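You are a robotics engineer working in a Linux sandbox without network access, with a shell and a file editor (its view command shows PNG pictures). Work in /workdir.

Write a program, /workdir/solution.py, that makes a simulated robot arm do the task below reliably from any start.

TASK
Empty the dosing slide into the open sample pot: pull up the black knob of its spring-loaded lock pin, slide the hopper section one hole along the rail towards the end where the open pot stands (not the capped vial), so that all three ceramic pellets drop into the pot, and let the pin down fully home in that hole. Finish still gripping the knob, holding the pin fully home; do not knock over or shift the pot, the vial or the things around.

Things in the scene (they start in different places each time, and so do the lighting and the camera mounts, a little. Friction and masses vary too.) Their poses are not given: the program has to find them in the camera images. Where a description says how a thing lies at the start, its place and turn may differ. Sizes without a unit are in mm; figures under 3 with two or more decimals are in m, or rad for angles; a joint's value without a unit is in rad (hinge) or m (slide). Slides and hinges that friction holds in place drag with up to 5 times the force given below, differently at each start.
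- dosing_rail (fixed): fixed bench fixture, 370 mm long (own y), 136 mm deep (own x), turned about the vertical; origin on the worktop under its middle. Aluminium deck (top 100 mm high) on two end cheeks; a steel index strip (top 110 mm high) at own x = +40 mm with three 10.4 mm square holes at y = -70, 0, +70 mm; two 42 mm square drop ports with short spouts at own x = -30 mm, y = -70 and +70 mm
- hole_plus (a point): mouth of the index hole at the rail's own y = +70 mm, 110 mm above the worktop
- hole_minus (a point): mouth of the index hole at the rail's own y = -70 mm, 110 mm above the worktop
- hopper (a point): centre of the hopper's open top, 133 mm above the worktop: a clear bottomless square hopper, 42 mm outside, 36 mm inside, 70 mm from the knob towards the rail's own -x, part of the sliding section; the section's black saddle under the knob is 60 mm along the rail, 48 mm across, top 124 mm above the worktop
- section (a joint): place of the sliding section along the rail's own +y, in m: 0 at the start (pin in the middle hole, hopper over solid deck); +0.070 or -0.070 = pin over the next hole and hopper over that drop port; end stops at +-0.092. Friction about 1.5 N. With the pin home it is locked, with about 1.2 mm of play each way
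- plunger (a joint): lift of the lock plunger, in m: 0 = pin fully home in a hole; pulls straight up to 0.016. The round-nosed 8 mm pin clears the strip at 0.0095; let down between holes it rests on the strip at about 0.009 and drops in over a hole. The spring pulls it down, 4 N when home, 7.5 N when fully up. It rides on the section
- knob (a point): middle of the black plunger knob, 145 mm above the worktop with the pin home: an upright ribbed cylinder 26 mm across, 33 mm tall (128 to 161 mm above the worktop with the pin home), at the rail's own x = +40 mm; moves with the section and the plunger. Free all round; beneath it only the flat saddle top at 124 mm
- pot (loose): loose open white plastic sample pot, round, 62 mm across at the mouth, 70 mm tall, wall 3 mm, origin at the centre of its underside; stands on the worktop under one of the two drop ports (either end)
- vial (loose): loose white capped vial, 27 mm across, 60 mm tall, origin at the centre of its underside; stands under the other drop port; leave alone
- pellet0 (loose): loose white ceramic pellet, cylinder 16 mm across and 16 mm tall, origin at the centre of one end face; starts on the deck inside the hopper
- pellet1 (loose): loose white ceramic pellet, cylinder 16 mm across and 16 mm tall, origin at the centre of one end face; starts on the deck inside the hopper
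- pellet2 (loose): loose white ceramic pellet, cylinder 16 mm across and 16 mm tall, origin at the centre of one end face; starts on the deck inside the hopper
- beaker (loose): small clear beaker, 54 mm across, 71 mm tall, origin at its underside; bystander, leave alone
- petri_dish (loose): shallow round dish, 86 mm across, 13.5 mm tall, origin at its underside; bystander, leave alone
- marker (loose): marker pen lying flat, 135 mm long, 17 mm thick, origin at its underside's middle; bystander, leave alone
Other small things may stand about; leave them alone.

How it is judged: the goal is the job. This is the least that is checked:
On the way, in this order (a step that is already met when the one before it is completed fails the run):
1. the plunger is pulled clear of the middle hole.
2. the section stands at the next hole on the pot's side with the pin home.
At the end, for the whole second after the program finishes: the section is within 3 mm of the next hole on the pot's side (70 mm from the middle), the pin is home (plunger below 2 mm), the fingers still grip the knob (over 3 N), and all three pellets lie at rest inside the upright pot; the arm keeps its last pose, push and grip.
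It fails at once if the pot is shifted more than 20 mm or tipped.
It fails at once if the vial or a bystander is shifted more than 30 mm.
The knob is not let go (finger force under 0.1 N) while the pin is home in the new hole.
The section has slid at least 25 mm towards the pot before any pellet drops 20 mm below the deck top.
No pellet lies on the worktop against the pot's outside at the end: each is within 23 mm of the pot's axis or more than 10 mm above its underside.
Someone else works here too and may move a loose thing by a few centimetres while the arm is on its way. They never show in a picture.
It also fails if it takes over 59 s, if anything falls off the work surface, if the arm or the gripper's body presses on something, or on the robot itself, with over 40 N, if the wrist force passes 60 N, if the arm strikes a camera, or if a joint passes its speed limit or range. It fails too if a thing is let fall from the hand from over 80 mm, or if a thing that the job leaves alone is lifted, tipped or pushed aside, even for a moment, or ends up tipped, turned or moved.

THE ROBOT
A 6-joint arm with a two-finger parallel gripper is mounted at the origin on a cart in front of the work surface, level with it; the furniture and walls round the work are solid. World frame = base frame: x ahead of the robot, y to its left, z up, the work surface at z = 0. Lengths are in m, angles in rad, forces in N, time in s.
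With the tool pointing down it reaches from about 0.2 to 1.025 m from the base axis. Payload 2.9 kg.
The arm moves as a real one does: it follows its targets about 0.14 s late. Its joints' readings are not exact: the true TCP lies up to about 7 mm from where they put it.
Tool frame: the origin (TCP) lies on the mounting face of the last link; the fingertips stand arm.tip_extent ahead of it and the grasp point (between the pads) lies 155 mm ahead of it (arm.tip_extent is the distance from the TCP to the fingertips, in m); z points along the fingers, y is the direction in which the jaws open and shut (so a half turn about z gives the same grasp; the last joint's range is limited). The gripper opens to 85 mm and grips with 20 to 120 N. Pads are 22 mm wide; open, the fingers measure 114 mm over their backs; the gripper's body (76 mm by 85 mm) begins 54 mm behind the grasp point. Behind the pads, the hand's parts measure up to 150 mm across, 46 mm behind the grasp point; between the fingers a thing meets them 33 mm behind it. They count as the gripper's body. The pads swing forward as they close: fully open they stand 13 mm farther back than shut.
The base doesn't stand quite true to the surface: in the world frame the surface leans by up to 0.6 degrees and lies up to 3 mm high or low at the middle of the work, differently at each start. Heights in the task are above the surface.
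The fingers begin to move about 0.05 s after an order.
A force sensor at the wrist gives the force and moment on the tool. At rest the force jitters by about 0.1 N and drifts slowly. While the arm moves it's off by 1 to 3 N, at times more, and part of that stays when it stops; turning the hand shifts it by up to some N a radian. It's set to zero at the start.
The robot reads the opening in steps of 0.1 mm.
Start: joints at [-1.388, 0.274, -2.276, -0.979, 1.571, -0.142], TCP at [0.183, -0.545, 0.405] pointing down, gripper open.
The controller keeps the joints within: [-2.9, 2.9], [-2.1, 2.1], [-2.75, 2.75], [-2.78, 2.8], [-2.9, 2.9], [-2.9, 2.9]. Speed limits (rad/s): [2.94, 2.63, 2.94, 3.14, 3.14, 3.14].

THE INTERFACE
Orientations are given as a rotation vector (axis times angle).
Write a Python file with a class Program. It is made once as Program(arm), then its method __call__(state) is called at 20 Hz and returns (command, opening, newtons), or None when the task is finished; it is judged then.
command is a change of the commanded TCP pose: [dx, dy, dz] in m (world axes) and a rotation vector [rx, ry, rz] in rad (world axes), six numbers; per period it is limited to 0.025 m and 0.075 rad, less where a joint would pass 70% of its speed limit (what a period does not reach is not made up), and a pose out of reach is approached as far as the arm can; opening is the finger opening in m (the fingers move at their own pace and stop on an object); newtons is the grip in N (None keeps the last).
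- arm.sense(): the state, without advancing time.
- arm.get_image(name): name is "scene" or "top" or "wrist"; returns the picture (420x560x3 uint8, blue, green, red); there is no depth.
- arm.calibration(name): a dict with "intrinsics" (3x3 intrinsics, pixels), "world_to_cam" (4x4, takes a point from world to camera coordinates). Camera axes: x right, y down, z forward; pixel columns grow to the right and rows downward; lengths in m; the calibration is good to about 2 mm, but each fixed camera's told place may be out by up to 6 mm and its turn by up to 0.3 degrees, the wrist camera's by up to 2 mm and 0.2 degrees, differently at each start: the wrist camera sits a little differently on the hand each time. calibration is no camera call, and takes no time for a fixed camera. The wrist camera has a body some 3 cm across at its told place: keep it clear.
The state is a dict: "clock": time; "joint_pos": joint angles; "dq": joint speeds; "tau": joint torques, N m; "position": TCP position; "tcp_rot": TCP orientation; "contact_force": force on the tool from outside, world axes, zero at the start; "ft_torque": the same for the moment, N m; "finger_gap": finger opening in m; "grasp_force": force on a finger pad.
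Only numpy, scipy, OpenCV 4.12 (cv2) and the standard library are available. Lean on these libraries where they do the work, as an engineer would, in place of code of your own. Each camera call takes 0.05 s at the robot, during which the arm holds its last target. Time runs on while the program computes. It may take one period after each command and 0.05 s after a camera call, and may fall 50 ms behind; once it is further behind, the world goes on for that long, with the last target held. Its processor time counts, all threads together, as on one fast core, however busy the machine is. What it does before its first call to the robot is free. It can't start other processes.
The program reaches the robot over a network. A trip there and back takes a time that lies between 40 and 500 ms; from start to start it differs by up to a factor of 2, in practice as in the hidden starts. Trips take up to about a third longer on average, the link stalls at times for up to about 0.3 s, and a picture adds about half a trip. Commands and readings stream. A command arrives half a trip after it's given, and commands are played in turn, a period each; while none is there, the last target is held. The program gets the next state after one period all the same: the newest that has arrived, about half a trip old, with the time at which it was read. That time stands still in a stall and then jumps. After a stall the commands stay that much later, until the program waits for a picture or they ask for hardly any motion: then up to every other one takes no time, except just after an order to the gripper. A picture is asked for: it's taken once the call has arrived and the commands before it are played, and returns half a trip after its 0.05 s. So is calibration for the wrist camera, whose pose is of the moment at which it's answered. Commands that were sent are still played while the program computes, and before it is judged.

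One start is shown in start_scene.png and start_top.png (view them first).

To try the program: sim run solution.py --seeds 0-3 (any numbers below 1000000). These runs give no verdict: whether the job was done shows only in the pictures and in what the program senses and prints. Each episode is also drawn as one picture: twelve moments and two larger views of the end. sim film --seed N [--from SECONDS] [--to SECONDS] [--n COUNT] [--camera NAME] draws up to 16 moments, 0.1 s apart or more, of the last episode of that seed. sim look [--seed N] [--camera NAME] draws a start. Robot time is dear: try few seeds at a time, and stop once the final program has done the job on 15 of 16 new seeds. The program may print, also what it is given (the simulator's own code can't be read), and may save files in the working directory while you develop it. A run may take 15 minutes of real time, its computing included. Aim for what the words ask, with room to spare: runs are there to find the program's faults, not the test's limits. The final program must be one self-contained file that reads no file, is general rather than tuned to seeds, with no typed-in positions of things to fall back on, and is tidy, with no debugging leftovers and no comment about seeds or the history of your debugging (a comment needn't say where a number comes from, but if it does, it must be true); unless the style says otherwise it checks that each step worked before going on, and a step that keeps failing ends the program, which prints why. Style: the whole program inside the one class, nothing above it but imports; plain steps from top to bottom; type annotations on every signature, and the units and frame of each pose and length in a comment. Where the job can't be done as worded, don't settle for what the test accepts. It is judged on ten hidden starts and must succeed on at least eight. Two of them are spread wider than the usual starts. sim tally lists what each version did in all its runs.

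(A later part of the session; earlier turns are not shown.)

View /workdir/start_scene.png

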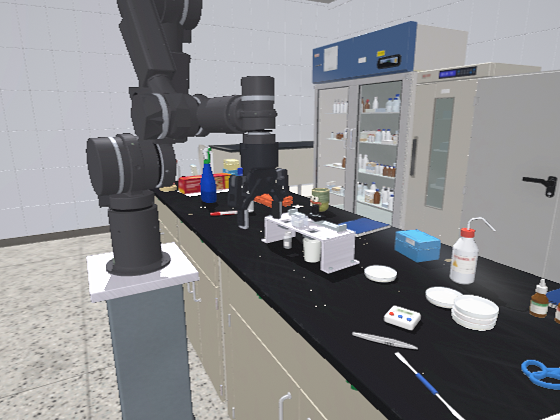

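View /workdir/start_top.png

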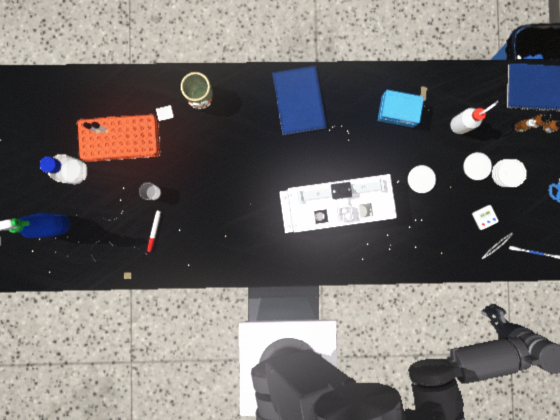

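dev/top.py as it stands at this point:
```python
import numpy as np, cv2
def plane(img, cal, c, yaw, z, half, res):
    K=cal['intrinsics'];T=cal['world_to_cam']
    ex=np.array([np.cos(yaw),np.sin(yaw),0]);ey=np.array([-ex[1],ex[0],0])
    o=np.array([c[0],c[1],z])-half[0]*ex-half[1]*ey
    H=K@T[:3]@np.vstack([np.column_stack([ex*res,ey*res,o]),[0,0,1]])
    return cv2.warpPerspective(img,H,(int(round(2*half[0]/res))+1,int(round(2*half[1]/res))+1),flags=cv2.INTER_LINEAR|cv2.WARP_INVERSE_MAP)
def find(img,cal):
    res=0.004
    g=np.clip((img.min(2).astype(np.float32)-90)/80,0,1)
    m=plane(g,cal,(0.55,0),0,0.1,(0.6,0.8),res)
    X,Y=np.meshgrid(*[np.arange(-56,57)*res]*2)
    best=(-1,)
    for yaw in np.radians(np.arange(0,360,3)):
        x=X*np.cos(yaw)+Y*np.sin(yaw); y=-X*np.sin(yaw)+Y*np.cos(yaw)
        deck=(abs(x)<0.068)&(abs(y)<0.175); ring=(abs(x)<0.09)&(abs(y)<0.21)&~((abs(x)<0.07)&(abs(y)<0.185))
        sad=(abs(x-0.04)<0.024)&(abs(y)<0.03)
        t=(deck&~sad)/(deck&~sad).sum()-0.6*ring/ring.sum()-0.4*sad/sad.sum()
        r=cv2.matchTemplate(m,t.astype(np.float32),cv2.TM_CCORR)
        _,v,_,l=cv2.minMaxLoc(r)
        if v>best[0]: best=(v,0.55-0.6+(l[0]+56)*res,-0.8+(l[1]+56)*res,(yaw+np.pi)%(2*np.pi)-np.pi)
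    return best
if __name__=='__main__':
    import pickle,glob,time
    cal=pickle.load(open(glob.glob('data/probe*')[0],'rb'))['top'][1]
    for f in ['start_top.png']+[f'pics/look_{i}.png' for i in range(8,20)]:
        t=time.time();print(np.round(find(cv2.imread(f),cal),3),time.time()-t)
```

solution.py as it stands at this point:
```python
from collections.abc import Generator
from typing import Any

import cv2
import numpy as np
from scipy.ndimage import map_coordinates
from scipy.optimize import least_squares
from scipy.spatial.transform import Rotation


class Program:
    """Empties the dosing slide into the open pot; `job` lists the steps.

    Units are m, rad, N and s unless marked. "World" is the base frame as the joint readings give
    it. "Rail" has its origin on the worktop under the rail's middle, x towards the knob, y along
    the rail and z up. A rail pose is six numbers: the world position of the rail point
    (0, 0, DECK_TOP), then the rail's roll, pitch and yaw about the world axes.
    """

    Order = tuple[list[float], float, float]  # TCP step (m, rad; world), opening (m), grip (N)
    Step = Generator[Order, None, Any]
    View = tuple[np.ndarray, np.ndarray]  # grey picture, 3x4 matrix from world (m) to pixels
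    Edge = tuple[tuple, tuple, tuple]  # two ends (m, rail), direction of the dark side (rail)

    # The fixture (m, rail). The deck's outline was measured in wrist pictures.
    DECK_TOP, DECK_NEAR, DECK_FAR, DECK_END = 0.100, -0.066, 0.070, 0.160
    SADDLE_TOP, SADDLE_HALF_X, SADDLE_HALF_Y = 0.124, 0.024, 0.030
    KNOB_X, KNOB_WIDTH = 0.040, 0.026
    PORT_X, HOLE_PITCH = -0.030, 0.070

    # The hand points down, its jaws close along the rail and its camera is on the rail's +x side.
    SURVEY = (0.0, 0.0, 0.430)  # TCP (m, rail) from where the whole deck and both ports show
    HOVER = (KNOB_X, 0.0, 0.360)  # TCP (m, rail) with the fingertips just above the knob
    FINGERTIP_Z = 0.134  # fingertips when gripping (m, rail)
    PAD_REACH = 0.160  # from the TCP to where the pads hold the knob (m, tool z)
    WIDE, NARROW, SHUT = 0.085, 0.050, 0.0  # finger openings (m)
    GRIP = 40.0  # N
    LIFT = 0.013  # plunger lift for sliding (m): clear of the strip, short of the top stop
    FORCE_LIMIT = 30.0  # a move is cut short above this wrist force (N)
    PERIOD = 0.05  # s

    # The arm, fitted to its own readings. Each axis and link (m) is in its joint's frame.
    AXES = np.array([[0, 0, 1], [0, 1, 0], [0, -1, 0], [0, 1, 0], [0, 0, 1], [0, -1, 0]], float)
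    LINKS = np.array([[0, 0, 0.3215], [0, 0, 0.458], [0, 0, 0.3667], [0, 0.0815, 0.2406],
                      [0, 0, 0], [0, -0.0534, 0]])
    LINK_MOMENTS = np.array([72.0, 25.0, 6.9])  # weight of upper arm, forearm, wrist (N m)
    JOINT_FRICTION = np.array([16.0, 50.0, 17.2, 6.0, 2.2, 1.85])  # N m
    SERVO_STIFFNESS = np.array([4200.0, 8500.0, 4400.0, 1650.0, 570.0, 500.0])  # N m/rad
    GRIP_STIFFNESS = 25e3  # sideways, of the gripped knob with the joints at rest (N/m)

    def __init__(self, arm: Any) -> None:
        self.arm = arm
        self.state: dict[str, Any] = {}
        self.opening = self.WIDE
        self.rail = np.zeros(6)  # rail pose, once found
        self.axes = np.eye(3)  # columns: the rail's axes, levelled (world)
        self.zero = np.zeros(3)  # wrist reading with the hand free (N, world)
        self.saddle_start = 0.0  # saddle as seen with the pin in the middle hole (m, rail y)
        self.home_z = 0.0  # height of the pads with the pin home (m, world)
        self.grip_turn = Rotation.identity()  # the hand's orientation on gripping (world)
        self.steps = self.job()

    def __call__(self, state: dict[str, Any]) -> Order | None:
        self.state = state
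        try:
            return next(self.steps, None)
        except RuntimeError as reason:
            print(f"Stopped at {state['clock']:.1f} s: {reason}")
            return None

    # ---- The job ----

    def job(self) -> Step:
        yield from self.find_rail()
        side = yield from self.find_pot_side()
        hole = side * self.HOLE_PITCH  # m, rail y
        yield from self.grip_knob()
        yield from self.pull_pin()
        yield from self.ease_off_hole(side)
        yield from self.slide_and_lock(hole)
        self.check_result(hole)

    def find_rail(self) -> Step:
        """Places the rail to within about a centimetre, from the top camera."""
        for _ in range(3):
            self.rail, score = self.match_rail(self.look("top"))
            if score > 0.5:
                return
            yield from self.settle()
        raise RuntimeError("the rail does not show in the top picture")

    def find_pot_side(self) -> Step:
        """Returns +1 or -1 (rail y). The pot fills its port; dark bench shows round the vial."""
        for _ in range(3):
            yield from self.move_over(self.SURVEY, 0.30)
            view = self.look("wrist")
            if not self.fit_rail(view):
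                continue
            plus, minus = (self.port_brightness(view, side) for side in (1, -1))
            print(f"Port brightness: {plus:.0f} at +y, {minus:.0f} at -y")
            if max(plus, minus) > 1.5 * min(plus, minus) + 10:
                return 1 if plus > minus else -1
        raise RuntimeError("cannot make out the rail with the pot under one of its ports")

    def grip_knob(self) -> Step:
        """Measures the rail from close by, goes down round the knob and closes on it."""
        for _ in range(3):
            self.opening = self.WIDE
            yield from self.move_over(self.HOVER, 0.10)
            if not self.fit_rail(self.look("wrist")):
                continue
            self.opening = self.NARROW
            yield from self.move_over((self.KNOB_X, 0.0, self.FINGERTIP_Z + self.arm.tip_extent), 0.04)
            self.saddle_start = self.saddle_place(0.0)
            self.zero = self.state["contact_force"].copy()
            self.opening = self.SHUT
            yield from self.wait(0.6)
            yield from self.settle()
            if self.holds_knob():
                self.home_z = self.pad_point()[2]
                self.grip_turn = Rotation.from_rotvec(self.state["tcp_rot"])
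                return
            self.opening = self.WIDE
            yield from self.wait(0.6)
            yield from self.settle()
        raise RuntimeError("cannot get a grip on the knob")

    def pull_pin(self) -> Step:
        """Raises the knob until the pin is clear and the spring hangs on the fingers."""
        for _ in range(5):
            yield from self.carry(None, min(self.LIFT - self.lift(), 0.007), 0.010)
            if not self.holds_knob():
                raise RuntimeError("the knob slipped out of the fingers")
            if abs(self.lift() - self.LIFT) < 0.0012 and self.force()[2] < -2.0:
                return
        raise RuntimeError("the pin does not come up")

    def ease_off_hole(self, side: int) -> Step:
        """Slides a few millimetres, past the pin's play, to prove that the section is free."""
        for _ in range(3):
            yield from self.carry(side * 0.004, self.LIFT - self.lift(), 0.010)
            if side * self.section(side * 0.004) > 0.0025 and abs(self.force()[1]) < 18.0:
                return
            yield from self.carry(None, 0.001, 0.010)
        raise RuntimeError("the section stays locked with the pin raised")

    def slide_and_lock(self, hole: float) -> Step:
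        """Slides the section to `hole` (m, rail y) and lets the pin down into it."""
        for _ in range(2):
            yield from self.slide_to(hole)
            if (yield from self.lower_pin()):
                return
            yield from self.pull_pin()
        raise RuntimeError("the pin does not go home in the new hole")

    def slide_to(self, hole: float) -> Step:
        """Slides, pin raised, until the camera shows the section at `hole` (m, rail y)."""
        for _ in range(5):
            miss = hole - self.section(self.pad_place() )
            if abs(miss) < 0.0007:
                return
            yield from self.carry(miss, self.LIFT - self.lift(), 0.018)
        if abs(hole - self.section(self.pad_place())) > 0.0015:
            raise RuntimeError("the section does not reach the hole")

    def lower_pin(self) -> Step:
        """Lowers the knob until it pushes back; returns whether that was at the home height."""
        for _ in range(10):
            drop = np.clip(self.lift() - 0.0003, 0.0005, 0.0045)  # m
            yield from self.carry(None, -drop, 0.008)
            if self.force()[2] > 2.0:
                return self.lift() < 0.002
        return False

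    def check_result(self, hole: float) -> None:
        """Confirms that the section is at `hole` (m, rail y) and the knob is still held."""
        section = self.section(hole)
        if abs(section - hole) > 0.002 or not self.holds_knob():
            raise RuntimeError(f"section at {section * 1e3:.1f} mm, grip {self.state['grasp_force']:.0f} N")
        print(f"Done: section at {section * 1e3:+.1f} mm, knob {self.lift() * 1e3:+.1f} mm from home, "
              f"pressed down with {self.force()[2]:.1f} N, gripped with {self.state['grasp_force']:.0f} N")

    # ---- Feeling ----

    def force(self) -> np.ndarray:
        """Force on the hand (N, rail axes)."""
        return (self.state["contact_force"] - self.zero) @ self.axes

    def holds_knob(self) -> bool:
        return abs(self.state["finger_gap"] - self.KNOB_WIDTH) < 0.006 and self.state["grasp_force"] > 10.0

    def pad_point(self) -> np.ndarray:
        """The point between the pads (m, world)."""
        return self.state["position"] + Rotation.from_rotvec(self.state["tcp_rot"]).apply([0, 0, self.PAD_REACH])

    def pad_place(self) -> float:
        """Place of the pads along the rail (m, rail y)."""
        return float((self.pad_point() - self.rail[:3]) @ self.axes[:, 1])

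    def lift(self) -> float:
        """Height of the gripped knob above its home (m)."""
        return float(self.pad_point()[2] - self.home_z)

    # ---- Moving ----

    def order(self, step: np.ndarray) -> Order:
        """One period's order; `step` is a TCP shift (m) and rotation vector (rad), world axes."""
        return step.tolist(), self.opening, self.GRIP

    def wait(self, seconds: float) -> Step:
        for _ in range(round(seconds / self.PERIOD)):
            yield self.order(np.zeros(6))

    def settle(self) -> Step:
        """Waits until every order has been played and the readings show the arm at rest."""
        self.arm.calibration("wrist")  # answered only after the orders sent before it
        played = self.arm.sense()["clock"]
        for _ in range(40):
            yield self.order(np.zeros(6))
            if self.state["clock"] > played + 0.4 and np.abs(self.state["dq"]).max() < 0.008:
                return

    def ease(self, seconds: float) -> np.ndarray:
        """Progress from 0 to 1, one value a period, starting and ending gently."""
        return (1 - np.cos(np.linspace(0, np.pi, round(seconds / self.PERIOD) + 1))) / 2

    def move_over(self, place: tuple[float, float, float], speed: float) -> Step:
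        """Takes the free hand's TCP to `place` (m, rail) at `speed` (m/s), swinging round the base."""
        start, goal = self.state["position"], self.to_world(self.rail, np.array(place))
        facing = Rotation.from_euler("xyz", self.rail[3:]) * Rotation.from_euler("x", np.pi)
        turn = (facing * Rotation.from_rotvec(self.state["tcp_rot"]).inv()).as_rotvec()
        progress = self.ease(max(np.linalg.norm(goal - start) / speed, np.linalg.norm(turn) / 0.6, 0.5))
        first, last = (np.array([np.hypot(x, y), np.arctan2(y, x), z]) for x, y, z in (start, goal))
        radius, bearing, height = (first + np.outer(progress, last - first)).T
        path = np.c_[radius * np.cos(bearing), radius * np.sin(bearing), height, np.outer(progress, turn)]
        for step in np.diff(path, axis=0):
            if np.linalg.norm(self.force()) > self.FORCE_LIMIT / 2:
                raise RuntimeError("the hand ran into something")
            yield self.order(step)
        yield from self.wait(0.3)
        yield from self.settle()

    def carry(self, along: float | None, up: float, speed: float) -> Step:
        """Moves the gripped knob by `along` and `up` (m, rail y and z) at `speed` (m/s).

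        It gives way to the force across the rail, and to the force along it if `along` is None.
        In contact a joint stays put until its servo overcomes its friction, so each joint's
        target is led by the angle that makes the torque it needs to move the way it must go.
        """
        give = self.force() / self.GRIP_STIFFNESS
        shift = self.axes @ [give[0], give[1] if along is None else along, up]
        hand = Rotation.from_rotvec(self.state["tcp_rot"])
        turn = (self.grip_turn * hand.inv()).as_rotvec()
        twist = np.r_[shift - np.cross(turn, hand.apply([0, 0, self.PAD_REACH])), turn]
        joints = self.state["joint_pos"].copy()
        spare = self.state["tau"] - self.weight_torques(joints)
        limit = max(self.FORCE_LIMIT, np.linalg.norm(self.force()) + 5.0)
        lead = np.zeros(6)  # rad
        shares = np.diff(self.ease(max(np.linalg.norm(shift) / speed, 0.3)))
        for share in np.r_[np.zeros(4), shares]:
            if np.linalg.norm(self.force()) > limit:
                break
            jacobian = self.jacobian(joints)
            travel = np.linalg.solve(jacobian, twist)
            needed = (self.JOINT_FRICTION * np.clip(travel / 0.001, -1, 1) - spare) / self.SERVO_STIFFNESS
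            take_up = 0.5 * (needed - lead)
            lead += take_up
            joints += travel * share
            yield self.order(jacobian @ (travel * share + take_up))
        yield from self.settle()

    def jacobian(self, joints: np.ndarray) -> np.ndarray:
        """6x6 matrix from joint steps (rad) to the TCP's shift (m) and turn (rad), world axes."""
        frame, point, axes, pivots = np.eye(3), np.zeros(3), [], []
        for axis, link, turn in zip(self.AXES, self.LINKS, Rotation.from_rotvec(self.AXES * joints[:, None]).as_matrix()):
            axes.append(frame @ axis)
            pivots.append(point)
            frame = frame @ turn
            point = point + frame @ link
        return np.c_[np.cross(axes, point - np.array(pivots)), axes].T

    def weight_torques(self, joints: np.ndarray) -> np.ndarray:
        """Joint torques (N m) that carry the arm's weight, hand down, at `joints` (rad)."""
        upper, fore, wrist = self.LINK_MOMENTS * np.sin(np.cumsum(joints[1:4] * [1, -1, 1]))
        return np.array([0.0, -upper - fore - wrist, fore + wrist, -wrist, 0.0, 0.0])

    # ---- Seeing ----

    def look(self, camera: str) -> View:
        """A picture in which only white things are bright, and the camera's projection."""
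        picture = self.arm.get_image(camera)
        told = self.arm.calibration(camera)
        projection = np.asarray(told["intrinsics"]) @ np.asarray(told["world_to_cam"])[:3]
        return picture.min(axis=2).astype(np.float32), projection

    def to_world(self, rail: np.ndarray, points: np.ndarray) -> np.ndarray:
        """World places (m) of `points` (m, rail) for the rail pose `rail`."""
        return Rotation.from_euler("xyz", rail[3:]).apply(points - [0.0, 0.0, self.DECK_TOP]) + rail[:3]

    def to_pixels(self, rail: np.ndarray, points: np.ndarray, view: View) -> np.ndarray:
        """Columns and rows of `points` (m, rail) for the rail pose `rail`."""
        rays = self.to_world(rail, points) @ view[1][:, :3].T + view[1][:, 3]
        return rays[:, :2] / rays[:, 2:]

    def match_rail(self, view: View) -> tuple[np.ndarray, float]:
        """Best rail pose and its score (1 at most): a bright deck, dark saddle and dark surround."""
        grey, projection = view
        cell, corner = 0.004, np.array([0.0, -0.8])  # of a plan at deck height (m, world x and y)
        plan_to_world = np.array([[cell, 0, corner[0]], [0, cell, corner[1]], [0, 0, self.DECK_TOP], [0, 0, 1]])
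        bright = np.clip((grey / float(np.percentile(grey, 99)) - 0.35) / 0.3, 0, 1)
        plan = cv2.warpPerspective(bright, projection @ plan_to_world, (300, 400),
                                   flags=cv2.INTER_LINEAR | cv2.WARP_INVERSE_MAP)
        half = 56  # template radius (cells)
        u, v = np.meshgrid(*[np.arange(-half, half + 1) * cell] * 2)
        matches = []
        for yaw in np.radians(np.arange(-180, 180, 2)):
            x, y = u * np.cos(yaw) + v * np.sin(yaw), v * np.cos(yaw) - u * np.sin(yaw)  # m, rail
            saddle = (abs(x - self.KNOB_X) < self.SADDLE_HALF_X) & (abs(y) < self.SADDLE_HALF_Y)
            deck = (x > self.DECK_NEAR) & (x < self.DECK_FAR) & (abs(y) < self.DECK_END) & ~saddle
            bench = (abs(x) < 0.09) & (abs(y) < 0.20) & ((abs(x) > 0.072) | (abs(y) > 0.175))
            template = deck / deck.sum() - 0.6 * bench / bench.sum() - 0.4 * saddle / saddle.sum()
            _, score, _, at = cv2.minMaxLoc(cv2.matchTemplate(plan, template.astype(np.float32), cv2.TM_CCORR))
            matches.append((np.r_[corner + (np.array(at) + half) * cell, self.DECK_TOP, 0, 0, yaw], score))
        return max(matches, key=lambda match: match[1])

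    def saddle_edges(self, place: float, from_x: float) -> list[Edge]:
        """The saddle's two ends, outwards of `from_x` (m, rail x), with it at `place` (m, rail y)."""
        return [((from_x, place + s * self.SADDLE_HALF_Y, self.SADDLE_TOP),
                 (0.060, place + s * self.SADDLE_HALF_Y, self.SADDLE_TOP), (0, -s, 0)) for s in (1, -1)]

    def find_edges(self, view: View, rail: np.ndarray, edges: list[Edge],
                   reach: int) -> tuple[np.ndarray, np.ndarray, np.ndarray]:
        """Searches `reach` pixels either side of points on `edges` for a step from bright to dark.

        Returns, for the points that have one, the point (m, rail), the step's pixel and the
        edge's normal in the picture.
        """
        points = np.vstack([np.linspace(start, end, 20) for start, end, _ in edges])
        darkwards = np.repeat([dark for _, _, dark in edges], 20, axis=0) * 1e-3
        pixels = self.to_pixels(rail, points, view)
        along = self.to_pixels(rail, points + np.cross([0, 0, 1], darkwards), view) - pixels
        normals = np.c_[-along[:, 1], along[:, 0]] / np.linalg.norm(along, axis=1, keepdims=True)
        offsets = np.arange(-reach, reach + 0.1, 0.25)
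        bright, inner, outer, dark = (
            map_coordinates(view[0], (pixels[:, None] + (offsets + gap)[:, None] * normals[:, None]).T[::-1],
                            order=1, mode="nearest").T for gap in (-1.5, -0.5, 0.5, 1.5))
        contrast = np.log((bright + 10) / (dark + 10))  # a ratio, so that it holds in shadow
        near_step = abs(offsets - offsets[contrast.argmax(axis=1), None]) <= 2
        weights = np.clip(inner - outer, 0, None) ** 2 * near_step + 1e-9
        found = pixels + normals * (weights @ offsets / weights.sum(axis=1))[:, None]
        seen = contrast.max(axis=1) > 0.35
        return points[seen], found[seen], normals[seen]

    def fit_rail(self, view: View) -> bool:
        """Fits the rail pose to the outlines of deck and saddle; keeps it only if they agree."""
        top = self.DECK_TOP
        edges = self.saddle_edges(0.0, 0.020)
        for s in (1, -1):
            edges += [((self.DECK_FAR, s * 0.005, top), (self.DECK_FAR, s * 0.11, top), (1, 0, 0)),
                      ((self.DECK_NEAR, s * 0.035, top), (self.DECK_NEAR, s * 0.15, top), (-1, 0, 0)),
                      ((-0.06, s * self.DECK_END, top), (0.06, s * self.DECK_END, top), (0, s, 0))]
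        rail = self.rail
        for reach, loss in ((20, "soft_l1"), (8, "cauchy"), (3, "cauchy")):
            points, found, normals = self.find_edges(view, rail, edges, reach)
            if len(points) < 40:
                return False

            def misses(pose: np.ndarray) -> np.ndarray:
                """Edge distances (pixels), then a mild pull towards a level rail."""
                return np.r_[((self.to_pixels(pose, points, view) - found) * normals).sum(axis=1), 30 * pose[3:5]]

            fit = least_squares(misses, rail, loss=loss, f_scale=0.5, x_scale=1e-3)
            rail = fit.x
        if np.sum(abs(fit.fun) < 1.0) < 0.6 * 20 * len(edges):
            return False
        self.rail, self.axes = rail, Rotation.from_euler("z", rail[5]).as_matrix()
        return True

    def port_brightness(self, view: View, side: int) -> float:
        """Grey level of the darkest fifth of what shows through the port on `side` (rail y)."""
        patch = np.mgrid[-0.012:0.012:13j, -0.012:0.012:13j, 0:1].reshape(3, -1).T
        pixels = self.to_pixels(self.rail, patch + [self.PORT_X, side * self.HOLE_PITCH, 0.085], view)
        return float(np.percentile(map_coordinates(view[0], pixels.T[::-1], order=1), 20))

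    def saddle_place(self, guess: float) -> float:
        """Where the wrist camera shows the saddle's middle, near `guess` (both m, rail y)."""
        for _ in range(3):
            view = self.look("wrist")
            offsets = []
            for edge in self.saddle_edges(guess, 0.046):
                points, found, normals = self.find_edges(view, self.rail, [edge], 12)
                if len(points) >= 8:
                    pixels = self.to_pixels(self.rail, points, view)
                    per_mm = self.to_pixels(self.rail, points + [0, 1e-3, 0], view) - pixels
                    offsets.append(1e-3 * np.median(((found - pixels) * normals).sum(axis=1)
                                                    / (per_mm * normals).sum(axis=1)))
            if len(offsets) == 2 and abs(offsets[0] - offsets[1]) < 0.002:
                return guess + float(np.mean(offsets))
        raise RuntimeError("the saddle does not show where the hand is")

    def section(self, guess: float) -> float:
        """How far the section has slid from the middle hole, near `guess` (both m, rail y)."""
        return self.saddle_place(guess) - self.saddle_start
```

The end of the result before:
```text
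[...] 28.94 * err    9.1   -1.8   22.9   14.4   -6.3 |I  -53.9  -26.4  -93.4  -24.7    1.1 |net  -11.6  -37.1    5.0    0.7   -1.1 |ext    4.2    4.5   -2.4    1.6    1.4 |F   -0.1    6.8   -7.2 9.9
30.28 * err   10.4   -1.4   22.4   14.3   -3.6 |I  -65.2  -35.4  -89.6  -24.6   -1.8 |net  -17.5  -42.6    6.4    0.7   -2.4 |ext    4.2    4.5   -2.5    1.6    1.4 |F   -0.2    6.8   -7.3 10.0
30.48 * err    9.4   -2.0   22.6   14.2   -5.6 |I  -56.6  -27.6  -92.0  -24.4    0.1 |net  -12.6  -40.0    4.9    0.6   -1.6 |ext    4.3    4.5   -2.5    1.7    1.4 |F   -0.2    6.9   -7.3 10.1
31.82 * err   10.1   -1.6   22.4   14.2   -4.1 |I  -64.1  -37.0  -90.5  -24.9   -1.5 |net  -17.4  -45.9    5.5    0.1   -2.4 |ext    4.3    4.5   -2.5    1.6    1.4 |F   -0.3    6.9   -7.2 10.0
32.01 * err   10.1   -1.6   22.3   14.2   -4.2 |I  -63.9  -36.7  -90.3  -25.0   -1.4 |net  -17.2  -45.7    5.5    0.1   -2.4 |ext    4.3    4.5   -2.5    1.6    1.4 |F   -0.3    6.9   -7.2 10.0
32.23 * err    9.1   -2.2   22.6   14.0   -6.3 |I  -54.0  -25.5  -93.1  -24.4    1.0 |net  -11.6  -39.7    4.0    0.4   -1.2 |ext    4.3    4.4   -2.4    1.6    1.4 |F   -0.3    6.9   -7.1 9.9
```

```bash
cd /workdir; python3 - <<'E'
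s=open('solution.py').read()
def rep(a,b):
    global s
    assert s.count(a)==1,a
    s=s.replace(a,b)
rep("self.move_over(self.SURVEY, 0.30)","self.move_over(self.SURVEY, 0.25)")
rep("LIFT = 0.013 ","LIFT = 0.0125 ")
a=s.index("    def pull_pin");b=s.index("    def check_result")
s=s[:a]+'''    def pull_pin(self) -> Step:
        """Raises the knob until the pin is clear and the spring hangs on the fingers."""
        for _ in range(5):
            rise = np.clip(self.LIFT - 0.001 - self.lift(), 0.001, 0.006)  # m; the arm tends to overshoot
            yield from self.carry(None, rise, 0.008)
            if not self.holds_knob():
                raise RuntimeError("the knob slipped out of the fingers")
            if self.lift() > self.LIFT - 0.0017 and self.force()[2] < -2.0:
                return
        raise RuntimeError("the pin does not come up")

    def ease_off_hole(self, side: int) -> Step:
        """Slides a few millimetres, past the pin's play, to prove that the section is free."""
        for _ in range(3):
            rise = 0.001 if self.lift() < self.LIFT + 0.002 else 0.0  # m
            yield from self.carry(side * 0.005, rise, 0.010)
            if abs(self.force()[1]) > 18.0:
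                yield from self.carry(-side * 0.004, rise, 0.010)
            elif side * self.section() > 0.0025:
                return
        raise RuntimeError("the section stays locked with the pin raised")

    def slide_and_lock(self, hole: float) -> Step:
        """Slides the section to `hole` (m, rail y) and lets the pin down into it."""
        for _ in range(2):
            yield from self.slide_to(hole)
            if (yield from self.lower_pin()):
                return
            yield from self.pull_pin()
        raise RuntimeError("the pin does not go home in the new hole")

    def slide_to(self, hole: float) -> Step:
        """Slides, pin raised, until the camera shows the section at `hole` (m, rail y)."""
        miss = hole - self.section()  # m
        for _ in range(4):
            level = self.LIFT - self.lift()  # m; a short correction keeps its height if it is clear
            yield from self.carry(miss, level if abs(miss) > 0.010 or level > 0.002 else 0.0, 0.018)
            miss = hole - self.section()
            if abs(miss) < 0.001:
                return
        if abs(miss) > 0.002:  # within this, the pin's round nose still finds the hole
            raise RuntimeError(f"the section stays {miss * 1e3:.1f} mm from the hole")

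    def lower_pin(self) -> Step:
        """Lowers the knob until it pushes back; returns whether that was at the home height."""
        for _ in range(12):
            yield from self.carry(None, -np.clip(0.7 * self.lift(), 0.0003, 0.0045), 0.008)
            if self.force()[2] > 2.0:
                return self.lift() < 0.002
        return False

'''+s[b:]
rep("section = self.section(hole)","section = self.section()")
rep('''    def section(self, guess: float) -> float:
        """How far the section has slid from the middle hole, near `guess` (both m, rail y)."""
        return self.saddle_place(guess) - self.saddle_start''','''    def section(self) -> float:
        """How far the section has slid from the middle hole (m, rail y)."""
        return self.saddle_place() - self.saddle_start''')
rep('''    def saddle_place(self, guess: float) -> float:
        """Where the wrist camera shows the saddle's middle, near `guess` (both m, rail y)."""
''','''    def saddle_place(self) -> float:
        """Where the wrist camera shows the middle of the saddle under the hand (m, rail y)."""
        guess = self.pad_place()
''')
rep("self.saddle_place(0.0)","self.saddle_place()")
a=s.index("        give = self.force()");b=s.index("    def jacobian")
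s=s[:a]+'''        force = self.force()
        give = force / self.GRIP_STIFFNESS  # m, rail axes
        shift = self.axes @ [give[0], give[1] if along is None else along, up]  # m, world
        drag = 0.0 if along is None else -np.sign(along) * self.SLIDE_DRAG
        load = self.axes @ [0.0, drag, np.clip(force[2], -self.SPRING_PULL, self.SPRING_PULL)]  # N, world
        hand = Rotation.from_rotvec(self.state["tcp_rot"])
        lever = hand.apply([0, 0, self.PAD_REACH])  # m, world
        turn = (self.grip_turn * hand.inv()).as_rotvec()
        twist = np.r_[shift - np.cross(turn, lever), turn]  # of the TCP (m, rad; world)
        joints = self.state["joint_pos"].copy()
        on_friction = (self.state["tau"] - self.weight_torques(joints)
                       + self.jacobian(joints).T @ np.r_[load, np.cross(lever, load)])  # N m
        limit = max(self.FORCE_LIMIT, np.linalg.norm(force) + 5.0)
        lead = np.zeros(6)  # rad
        shares = np.diff(self.ease(max(np.linalg.norm(shift) / speed, 0.3)))
        for share in np.r_[np.zeros(4), shares]:
            if np.linalg.norm(self.force()) > limit:
                break
            jacobian = self.jacobian(joints)
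            travel = np.linalg.solve(jacobian, twist)  # rad
            lacking = np.maximum(self.JOINT_FRICTION - np.sign(travel) * on_friction, 0.0)  # N m
            take_up = 0.5 * (np.clip(travel / 0.001, -1, 1) * lacking / self.SERVO_STIFFNESS - lead)
            lead += take_up
            joints += travel * share
            yield self.order(jacobian @ (travel * share + take_up))
        yield from self.settle()

'''+s[b:]
rep("    PORT_X, HOLE_PITCH = -0.030, 0.070\n","    PORT_X, HOLE_PITCH = -0.030, 0.070\n    SPRING_PULL, SLIDE_DRAG = 7.5, 4.5  # the spring at most, the section's friction typically (N)\n")
open('solution.py','w').write(s)
w=open('dev/wrap.txt').read()
w=w.replace("def saddle_place(s,g):\n        r=super().saddle_place(g); print('  saddle %.2f (guess %.2f)'%(r*1e3,g*1e3))","def saddle_place(s):\n        r=super().saddle_place(); print('  saddle %.2f'%(r*1e3))")
open('dev/wrap.txt','w').write(w)
E
cat solution.py dev/wrap.txt > dev/t.py; sim run dev/t.py --seeds 1,6,9,11 || true
```

```text
seed 1: ran (33.85 s, 0.25 s of it while the program computed)
  peaks (forces smoothed over 0.04 s; joint_speed as a share of its limit): {'wrist_N': 15.64, 'joint_speed': 0.26}
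  printed:
     fit True [0.5434 0.2126 0.0947 0.0092 0.0171 0.4104]
    Port brightness: 18 at +y, 129 at -y
     fit True [0.544  0.2119 0.095  0.0107 0.022  0.4087]
      saddle -0.35
     carry 13.3 None 6.0 -> y -0.66 lift 8.90 [-11.9   1.8  -6.7]
     carry 14.5 None 2.6 -> y -0.65 lift 11.75 [-6.8  0.8 -7.4]
     carry 15.9 -5.0 1.0 -> y -5.55 lift 12.88 [-3.6  5.4 -7.8]
      saddle -3.82
      saddle -3.82
     carry 21.5 -66.52 -0.38 -> y -71.84 lift 12.46 [-4.2  5.1 -7.4]
      saddle -70.08
     carry 23.4 None -4.5 -> y -72.14 lift 7.95 [-5.1  4.4 -6.2]
     carry 24.8 None -4.5 -> y -71.98 lift 0.89 [10.8 -0.8 -5. ]
     carry 25.9 None -0.62 -> y -72.02 lift -0.23 [-3.9  1.5 10.8]
      saddle -70.54
    Done: section at -70.2 mm, knob -0.2 mm from home, pressed down with 10.8 N, gripped with 43 N
     after 1 s -0.00019086276828916837 [-3.8763  1.442  10.7787]
    /workdir/data/run_9222129080.pkl
seed 6: ran (35.45 s, 0.24 s of it while the program computed)
  peaks (forces smoothed over 0.04 s; joint_speed as a share of its limit): {'wrist_N': 15.76, 'joint_speed': 0.26}
  printed:
     fit True [ 0.5297  0.0787  0.099   0.0079  0.0206 -0.1057]
    Port brightness: 12 at +y, 103 at -y
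     fit True [ 0.5301  0.0778  0.0992  0.0075  0.0245 -0.1063]
      saddle -0.39
     carry 13.6 None 6.0 -> y -0.29 lift 8.85 [-10.5  -1.6  -6.5]
     carry 14.9 None 2.65 -> y -0.30 lift 11.74 [-8.5 -1.2 -6.9]
     carry 16.4 -5.0 1.0 -> y -5.64 lift 14.43 [ 5.1  3.1 -7.8]
      saddle -6.15
      saddle -6.15
     carry 22.3 -64.24 -1.93 -> y -70.45 lift 13.84 [-6.7  3.4 -7.6]
      saddle -70.94
     carry 24.4 None -4.5 -> y -70.11 lift 5.58 [-7.9 -2.1 -5.6]
     carry 25.8 None -3.91 -> y -70.17 lift 1.63 [-7.3  1.1 -4.7]
     carry 27.1 None -1.14 -> y -70.59 lift 0.02 [2.4 3.2 9.8]
      saddle -71.21
    Done: section at -70.8 mm, knob +0.0 mm from home, pressed down with 9.8 N, gripped with 43 N
     after 1 s 4.436179925321193e-05 [2.3154 3.2651 9.6178]
    /workdir/data/run_9222131968.pkl
seed 9: ran (35.18 s, 0.23 s of it while the program computed)
  peaks (forces smoothed over 0.04 s; joint_speed as a share of its limit): {'wrist_N': 26.76, 'joint_speed': 0.25}
  printed:
     fit True [ 0.4768 -0.1519  0.0958  0.0063  0.0092  0.2554]
    Port brightness: 130 at +y, 64 at -y
     fit True [ 0.4763 -0.1529  0.096   0.0054  0.0106  0.2551]
      saddle 0.10
     carry 12.6 None 6.0 -> y -0.19 lift 5.51 [12.  -0.2 -6. ]
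     carry 14.2 None 5.99 -> y -0.47 lift 11.31 [ 5.2  1.3 -7.4]
     carry 15.5 5.0 1.0 -> y 4.93 lift 14.95 [-22.4  -2.3  -7.6]
      saddle 3.93
      saddle 3.93
     carry 21.2 66.16 -2.45 -> y 71.19 lift 12.86 [-6.9 -2.7 -7. ]
      saddle 70.24
     carry 23.1 None -4.5 -> y 70.94 lift 6.16 [ 5.3  0.6 -5.7]
     carry 24.5 None -4.31 -> y 72.40 lift 1.23 [-1.4 -8.8 -4.5]
     carry 25.6 None -0.86 -> y 70.46 lift 0.58 [ 6.8  1.9 -4.6]
     carry 26.9 None -0.41 -> y 70.66 lift 0.40 [-15.9   0.4   4.3]
      saddle 69.64
    Done: section at +69.5 mm, knob +0.4 mm from home, pressed down with 4.3 N, gripped with 41 N
     after 1 s 0.0003893269472024785 [-15.9465   0.3019   4.4681]
    /workdir/data/run_9222133066.pkl
seed 11: ran (42.9 s, 0.23 s of it while the program computed)
  peaks (forces smoothed over 0.04 s; joint_speed as a share of its limit): {'wrist_N': 20.48, 'joint_speed': 0.26}
  printed:
     fit True [ 0.4693 -0.0802  0.0924  0.0026  0.0128 -0.4192]
    Port brightness: 13 at +y, 116 at -y
     fit True [ 0.4695 -0.0807  0.092   0.0018  0.0176 -0.4194]
      saddle -0.55
     carry 13.6 None 6.0 -> y 0.15 lift 8.01 [-10.1  -0.3  -6.8]
     carry 15.1 None 3.49 -> y 0.13 lift 11.63 [-9.2  0.  -7.1]
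     carry 16.5 -5.0 1.0 -> y -4.99 lift 12.76 [-5.3  1.8 -7.7]
      saddle -5.92
      saddle -5.92
     carry 22.6 -64.63 -0.26 -> y -71.85 lift 15.10 [ 3.2  1.9 -8. ]
      saddle -72.83
     carry 24.6 2.28 0.0 -> y -65.12 lift 14.63 [-12.5  -1.4  -7.9]
      saddle -65.86
     carry 26.7 -4.69 0.0 -> y -70.64 lift 14.46 [-6.1  1.6 -8.1]
      saddle -71.43
     carry 28.9 None -4.5 -> y -71.24 lift 7.31 [ 8.7  8.4 -1.4]
     carry 30.3 None -4.5 -> y -70.24 lift 2.54 [ 7.8  2.5 -5.9]
     carry 31.6 None -1.78 -> y -70.10 lift 0.43 [ 9.5 -0.1 -2.9]
     carry 32.8 None -0.3 -> y -70.21 lift 0.42 [ 6.5  1.8 -1.1]
     carry 34.0 None -0.3 -> y -70.22 lift 0.19 [-8.8  3.2 18.2]
      saddle -71.01
    Done: section at -70.5 mm, knob +0.2 mm from home, pressed down with 18.2 N, gripped with 44 N
     after 1 s 0.0001793221475469564 [-8.5273  3.1843 18.2114]
    /workdir/data/run_9222147612.pkl
seed 1 drawn, picture: /workdir/pics/film_12_1.png
seed 6 drawn, picture: /workdir/pics/film_12_6.png
seed 9 drawn, picture: /workdir/pics/film_12_9.png
seed 11 drawn, picture: /workdir/pics/film_12_11.png
4 run
```

```bash
cd /workdir; python3 dev/plot.py $(ls data/run_* | tail -4)
```

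View /workdir/m2.png

View /workdir/pics/film_12_9.png

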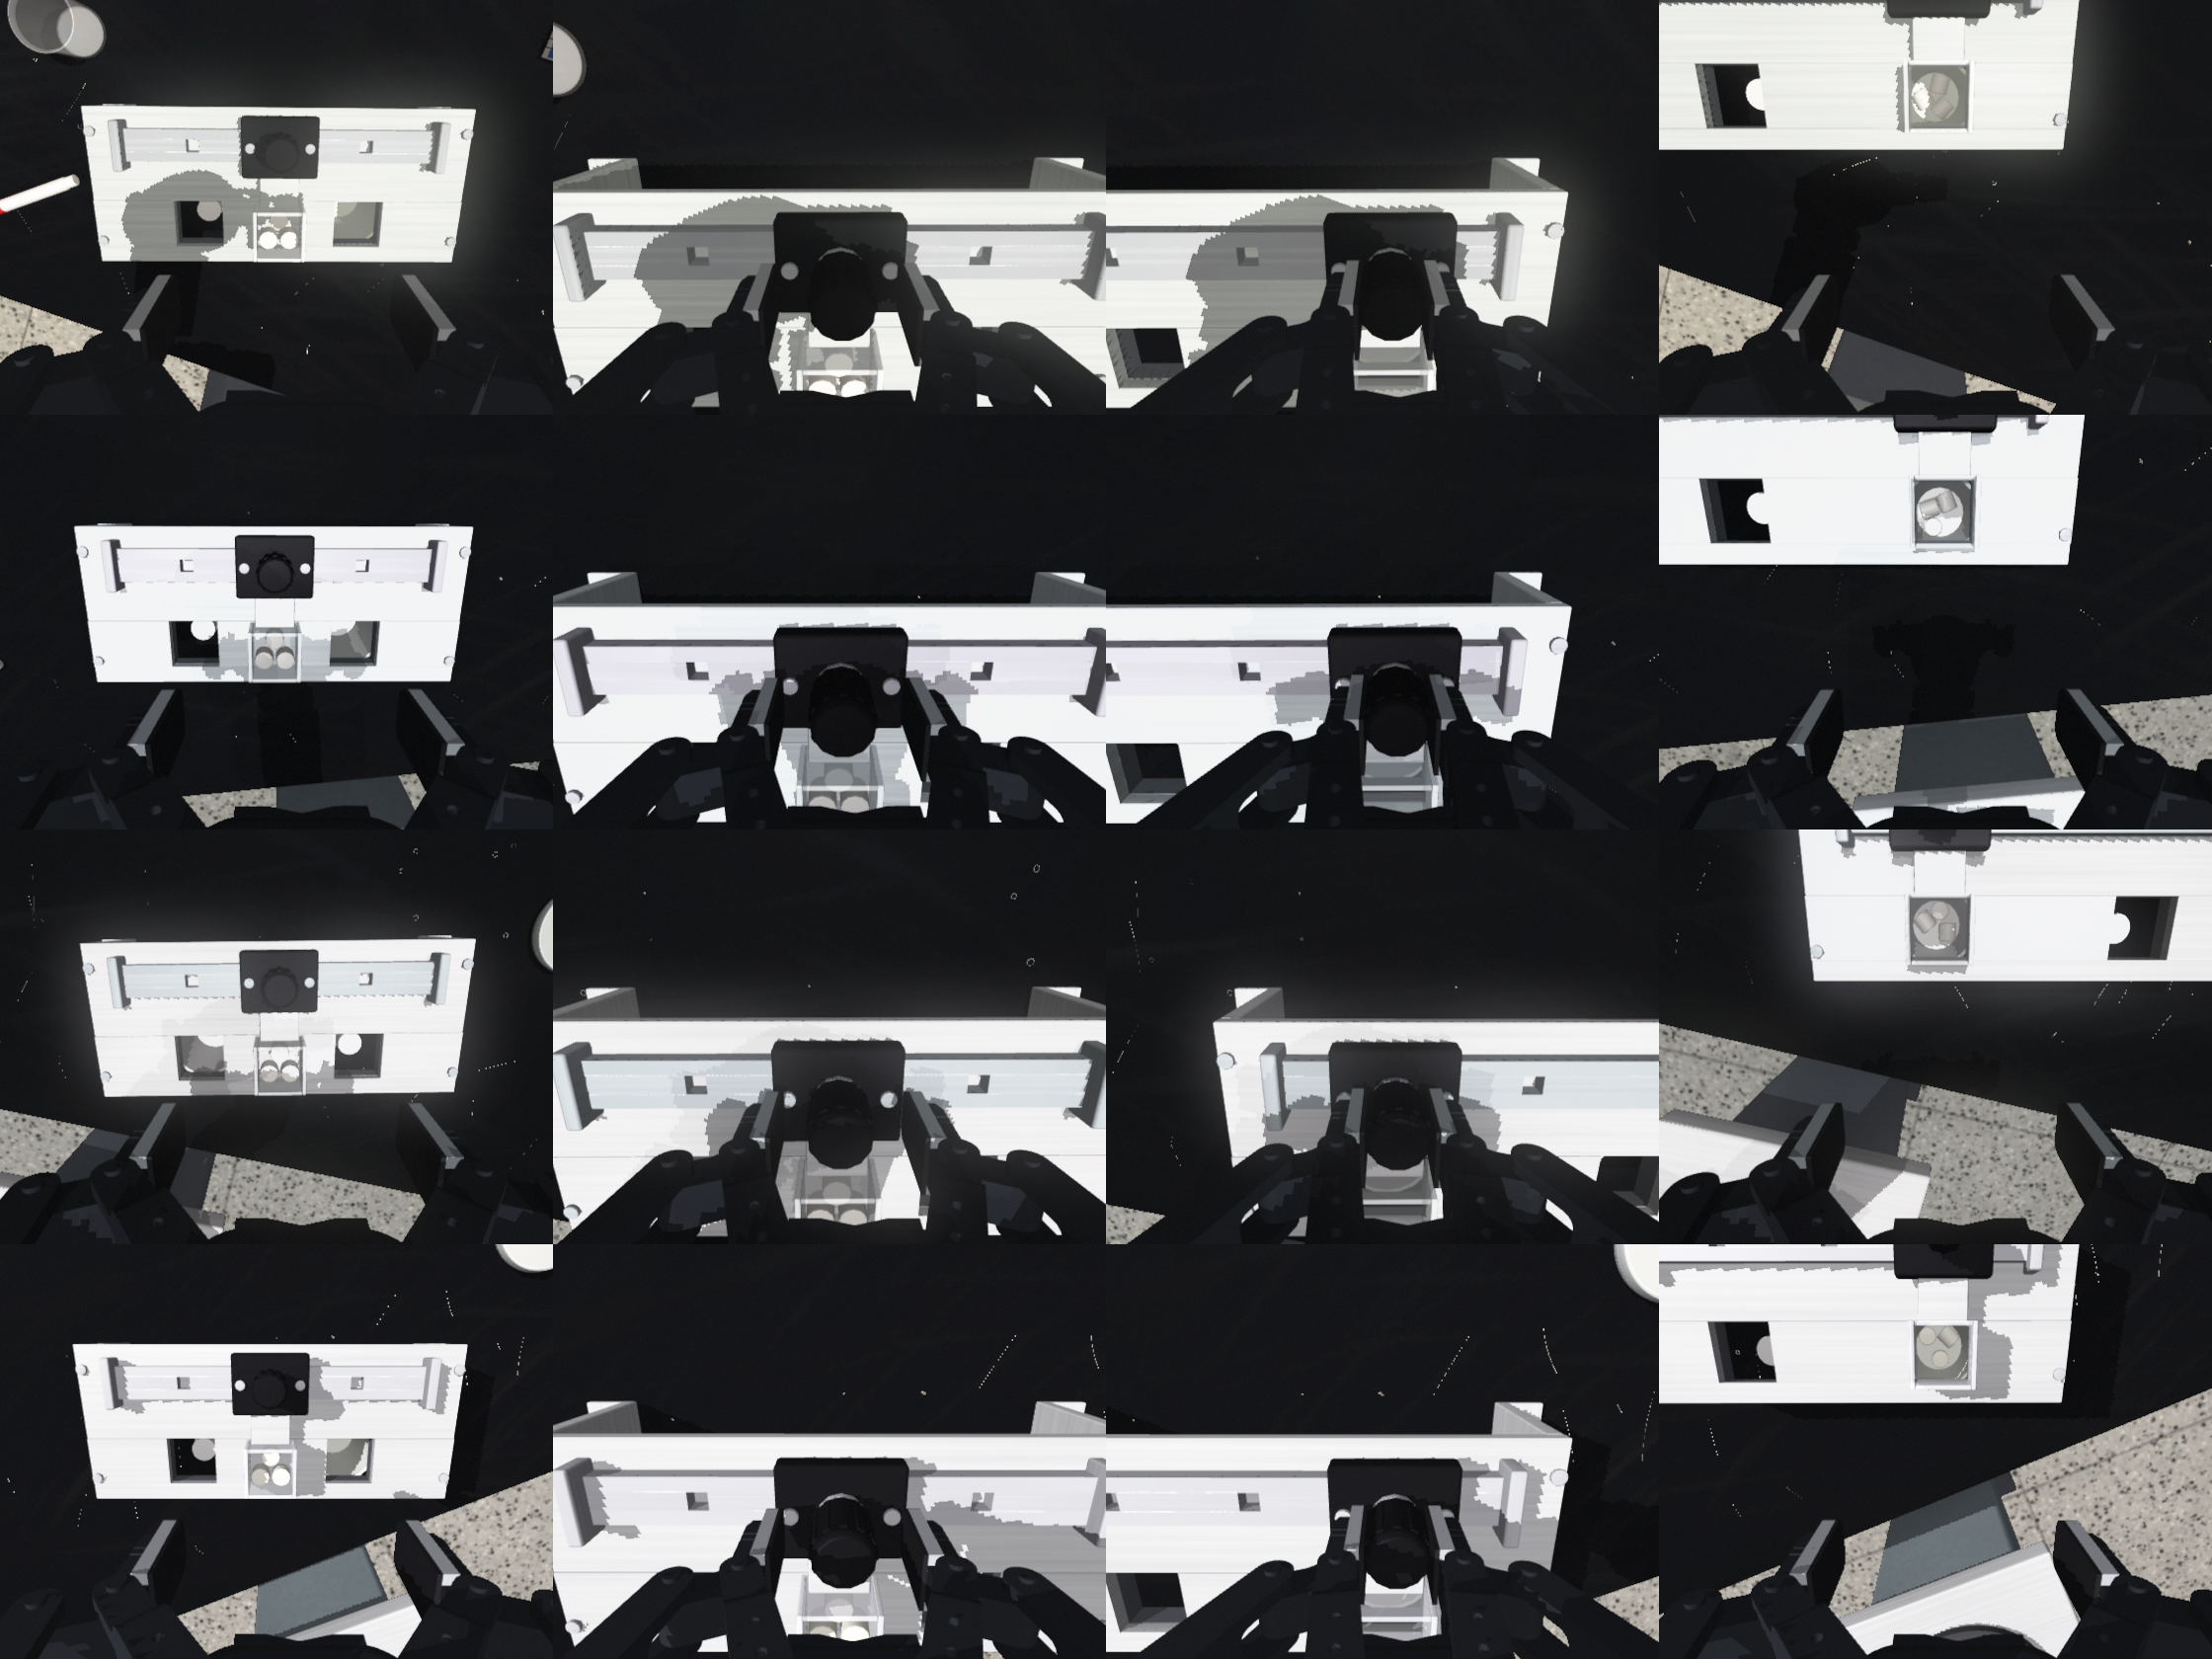

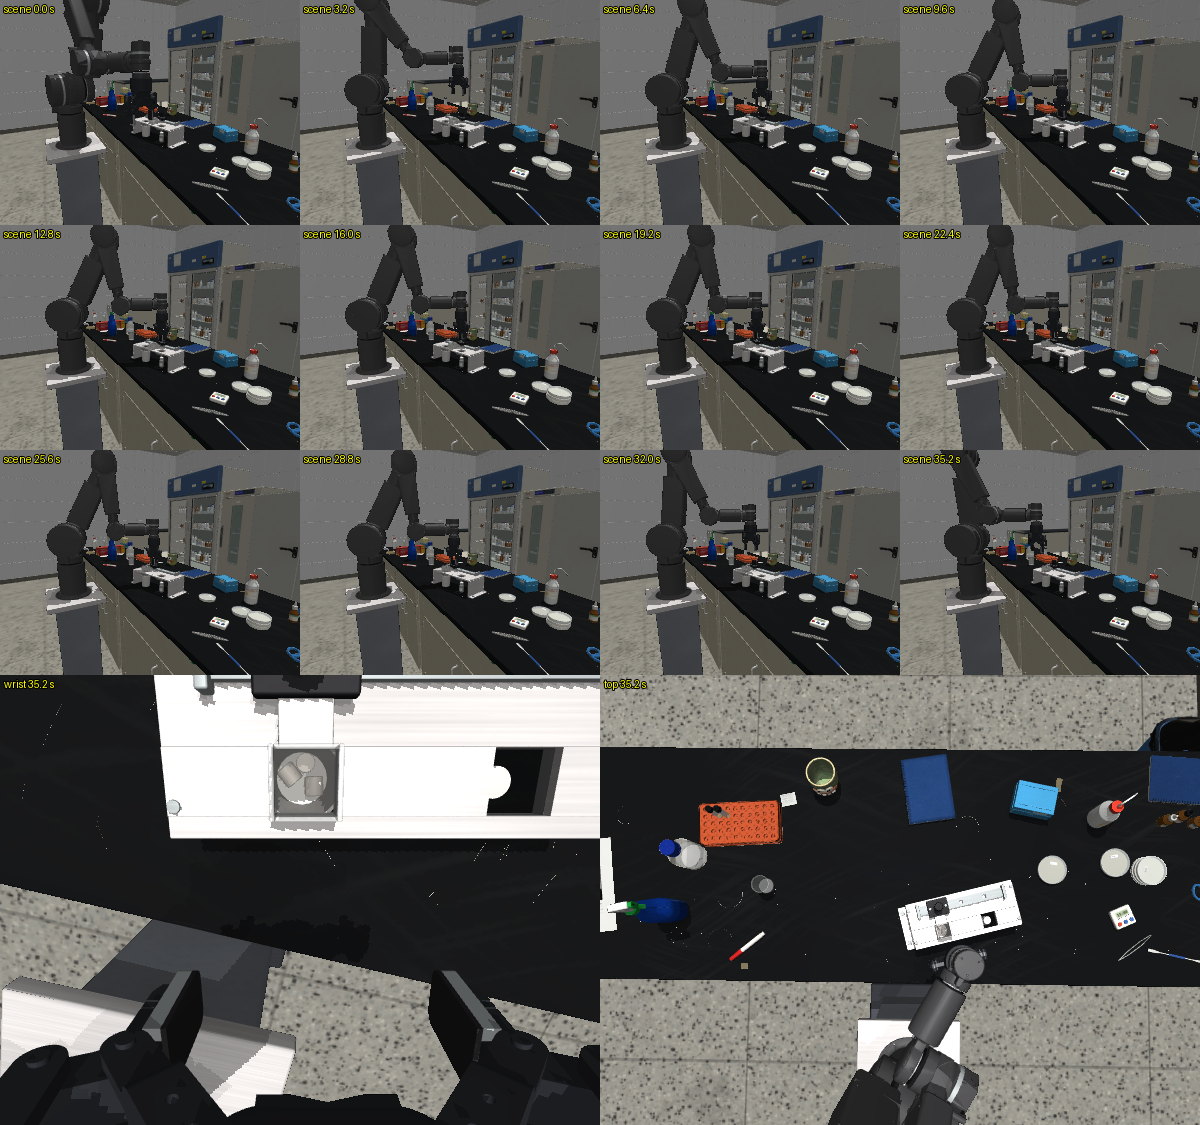

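```bash
cd /workdir; python3 - <<'E'
s=open('solution.py').read()
def rep(a,b):
    global s
    assert s.count(a)==1,a
    s=s.replace(a,b)
rep("> 1.5 * min(plus, minus) + 10","> 1.2 * min(plus, minus) + 15")
rep('''        for _ in range(3):
            self.opening = self.WIDE
            yield from self.move_over(self.HOVER''','''        place = (self.KNOB_X, 0.0, self.FINGERTIP_Z + self.arm.tip_extent)  # TCP (m, rail)
        for _ in range(3):
            self.opening = self.WIDE
            yield from self.move_over(self.HOVER''')
rep('''            yield from self.move_over((self.KNOB_X, 0.0, self.FINGERTIP_Z + self.arm.tip_extent), 0.04)
''','''            yield from self.move_over(place, 0.04)
            if np.linalg.norm(self.state["position"] - self.to_world(self.rail, np.array(place))) > 0.004:
                continue
''')
a=s.index("    def slide_to");b=s.index("    def check_result")
s=s[:a]+'''    def slide_to(self, hole: float) -> Step:
        """Slides, pin raised, until the camera shows the section at `hole` (m, rail y)."""
        miss = hole - self.section()  # m
        for _ in range(5):
            sag = self.LIFT - self.lift()  # m
            if abs(miss) > 0.010:  # stop short: the arm is precise going on, but not turning back
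                yield from self.carry(miss - np.sign(miss) * 0.004, sag, 0.018)
            else:
                yield from self.carry(miss, sag if sag > 0.002 else 0.0, 0.010)
            miss = hole - self.section()
            if abs(miss) < 0.0013:
                return
        if abs(miss) > 0.0025:  # within this, the pin's round nose still finds the hole
            raise RuntimeError(f"the section stays {miss * 1e3:.1f} mm from the hole")

    def lower_pin(self) -> Step:
        """Lowers the knob until it pushes back; returns whether that was at the home height."""
        for _ in range(12):
            yield from self.carry(None, -np.clip(0.7 * self.lift(), 0.0003, 0.0045), 0.008)
            if self.force()[2] > 2.0 and self.lift() < 0.0018:
                return True
            if self.force()[2] > 15.0:
                break
        return False

'''+s[b:]
rep('''        for axis, link, turn in zip(self.AXES, self.LINKS, Rotation.from_rotvec(self.AXES * joints[:, None]).as_matrix()):
''','''        turns = Rotation.from_rotvec(self.AXES * joints[:, None]).as_matrix()
        for axis, link, turn in zip(self.AXES, self.LINKS, turns):
''')
rep('''        self.arm.calibration("wrist")  # answered only after the orders sent before it
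        played = self.arm.sense()["clock"]''','''        self.arm.calibration("wrist")  # answered only after the orders sent before it
        played = self.arm.sense()["clock"]  # s''')
open('solution.py','w').write(s)
E
awk 'length>120' solution.py
cat > dev/off2.py <<'E'
import sys,pickle,glob,numpy as np,cv2
sys.path.insert(0,'.')
from solution import Program
np.set_printoptions(precision=4,suppress=True)
cal=pickle.load(open(glob.glob('data/probe*')[0],'rb'))['top'][1]
class A:
    def get_image(s,n): return s.i
    def calibration(s,n): return s.c
a=A();p=Program(a);a.c=cal
for f in ['start_top.png']+[f'pics/look_{i}.png' for i in range(8,20)]:
    a.i=cv2.imread(f);print(*p.match_rail(p.look('top')))
rng=np.random.default_rng(0)
for f in sorted(glob.glob('data/run_*'))[-5:]:
    I=pickle.load(open(f,'rb'))['img'];a.i,a.c=I[0][1:3];r0,_=p.match_rail(p.look('top'));a.i,a.c=I[1][1:3];v=p.look('wrist')
    p.rail=r0;p.fit_rail(v);r=p.rail.copy();out=[]
    for k in range(40):
        p.rail=r+rng.uniform(-1,1,6)*[.016,.016,.01,.01,.01,.04];ok=p.fit_rail(v);out.append((ok,ok and np.linalg.norm(p.rail[:3]-r[:3])>.002))
    print('top err',(r0-r)[[0,1,2,5]],'ok, wrong-but-accepted',np.mean(out,0))
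E
python3 dev/off2.py
```

```text
[ 0.508  -0.16    0.1     0.      0.      0.1047] 0.837467610836029
[0.548  0.212  0.1    0.     0.     0.4189] 0.8654686212539673
[ 0.524  -0.076   0.1     0.      0.     -0.3491] 0.8993695378303528
[ 0.532  -0.016   0.1     0.      0.      0.0698] 0.7534624934196472
[ 0.508 -0.06   0.1    0.     0.    -0.384] 0.8811095952987671
[ 0.48    0.14    0.1     0.      0.     -0.2094] 0.7956418991088867
[ 0.524   0.076   0.1     0.      0.     -0.1396] 0.8353360891342163
[ 0.604   0.032   0.1     0.      0.     -0.2443] 0.8566864728927612
[0.532  0.204  0.1    0.     0.     0.2793] 0.8368022441864014
[ 0.456  -0.168   0.1     0.      0.      0.2094] 0.8628585338592529
[ 0.488  -0.128   0.1     0.      0.     -0.3142] 0.8059864044189453
[ 0.432  -0.088   0.1     0.      0.     -0.4538] 0.8890907764434814
[ 0.584   0.02    0.1     0.      0.     -0.3491] 0.8334190845489502
top err [ 0.0048 -0.0012  0.0052  0.0081] ok, wrong-but-accepted [1. 0.]
top err [ 0.0046 -0.0006  0.0053  0.0085] ok, wrong-but-accepted [1. 0.]
top err [ 0.0063 -0.0067  0.001   0.001 ] ok, wrong-but-accepted [1. 0.]
top err [ 0.0072 -0.0001  0.0042 -0.011 ] ok, wrong-but-accepted [0.975 0.   ]
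top err [-0.0053 -0.0078  0.0076  0.0004] ok, wrong-but-accepted [1. 0.]
```

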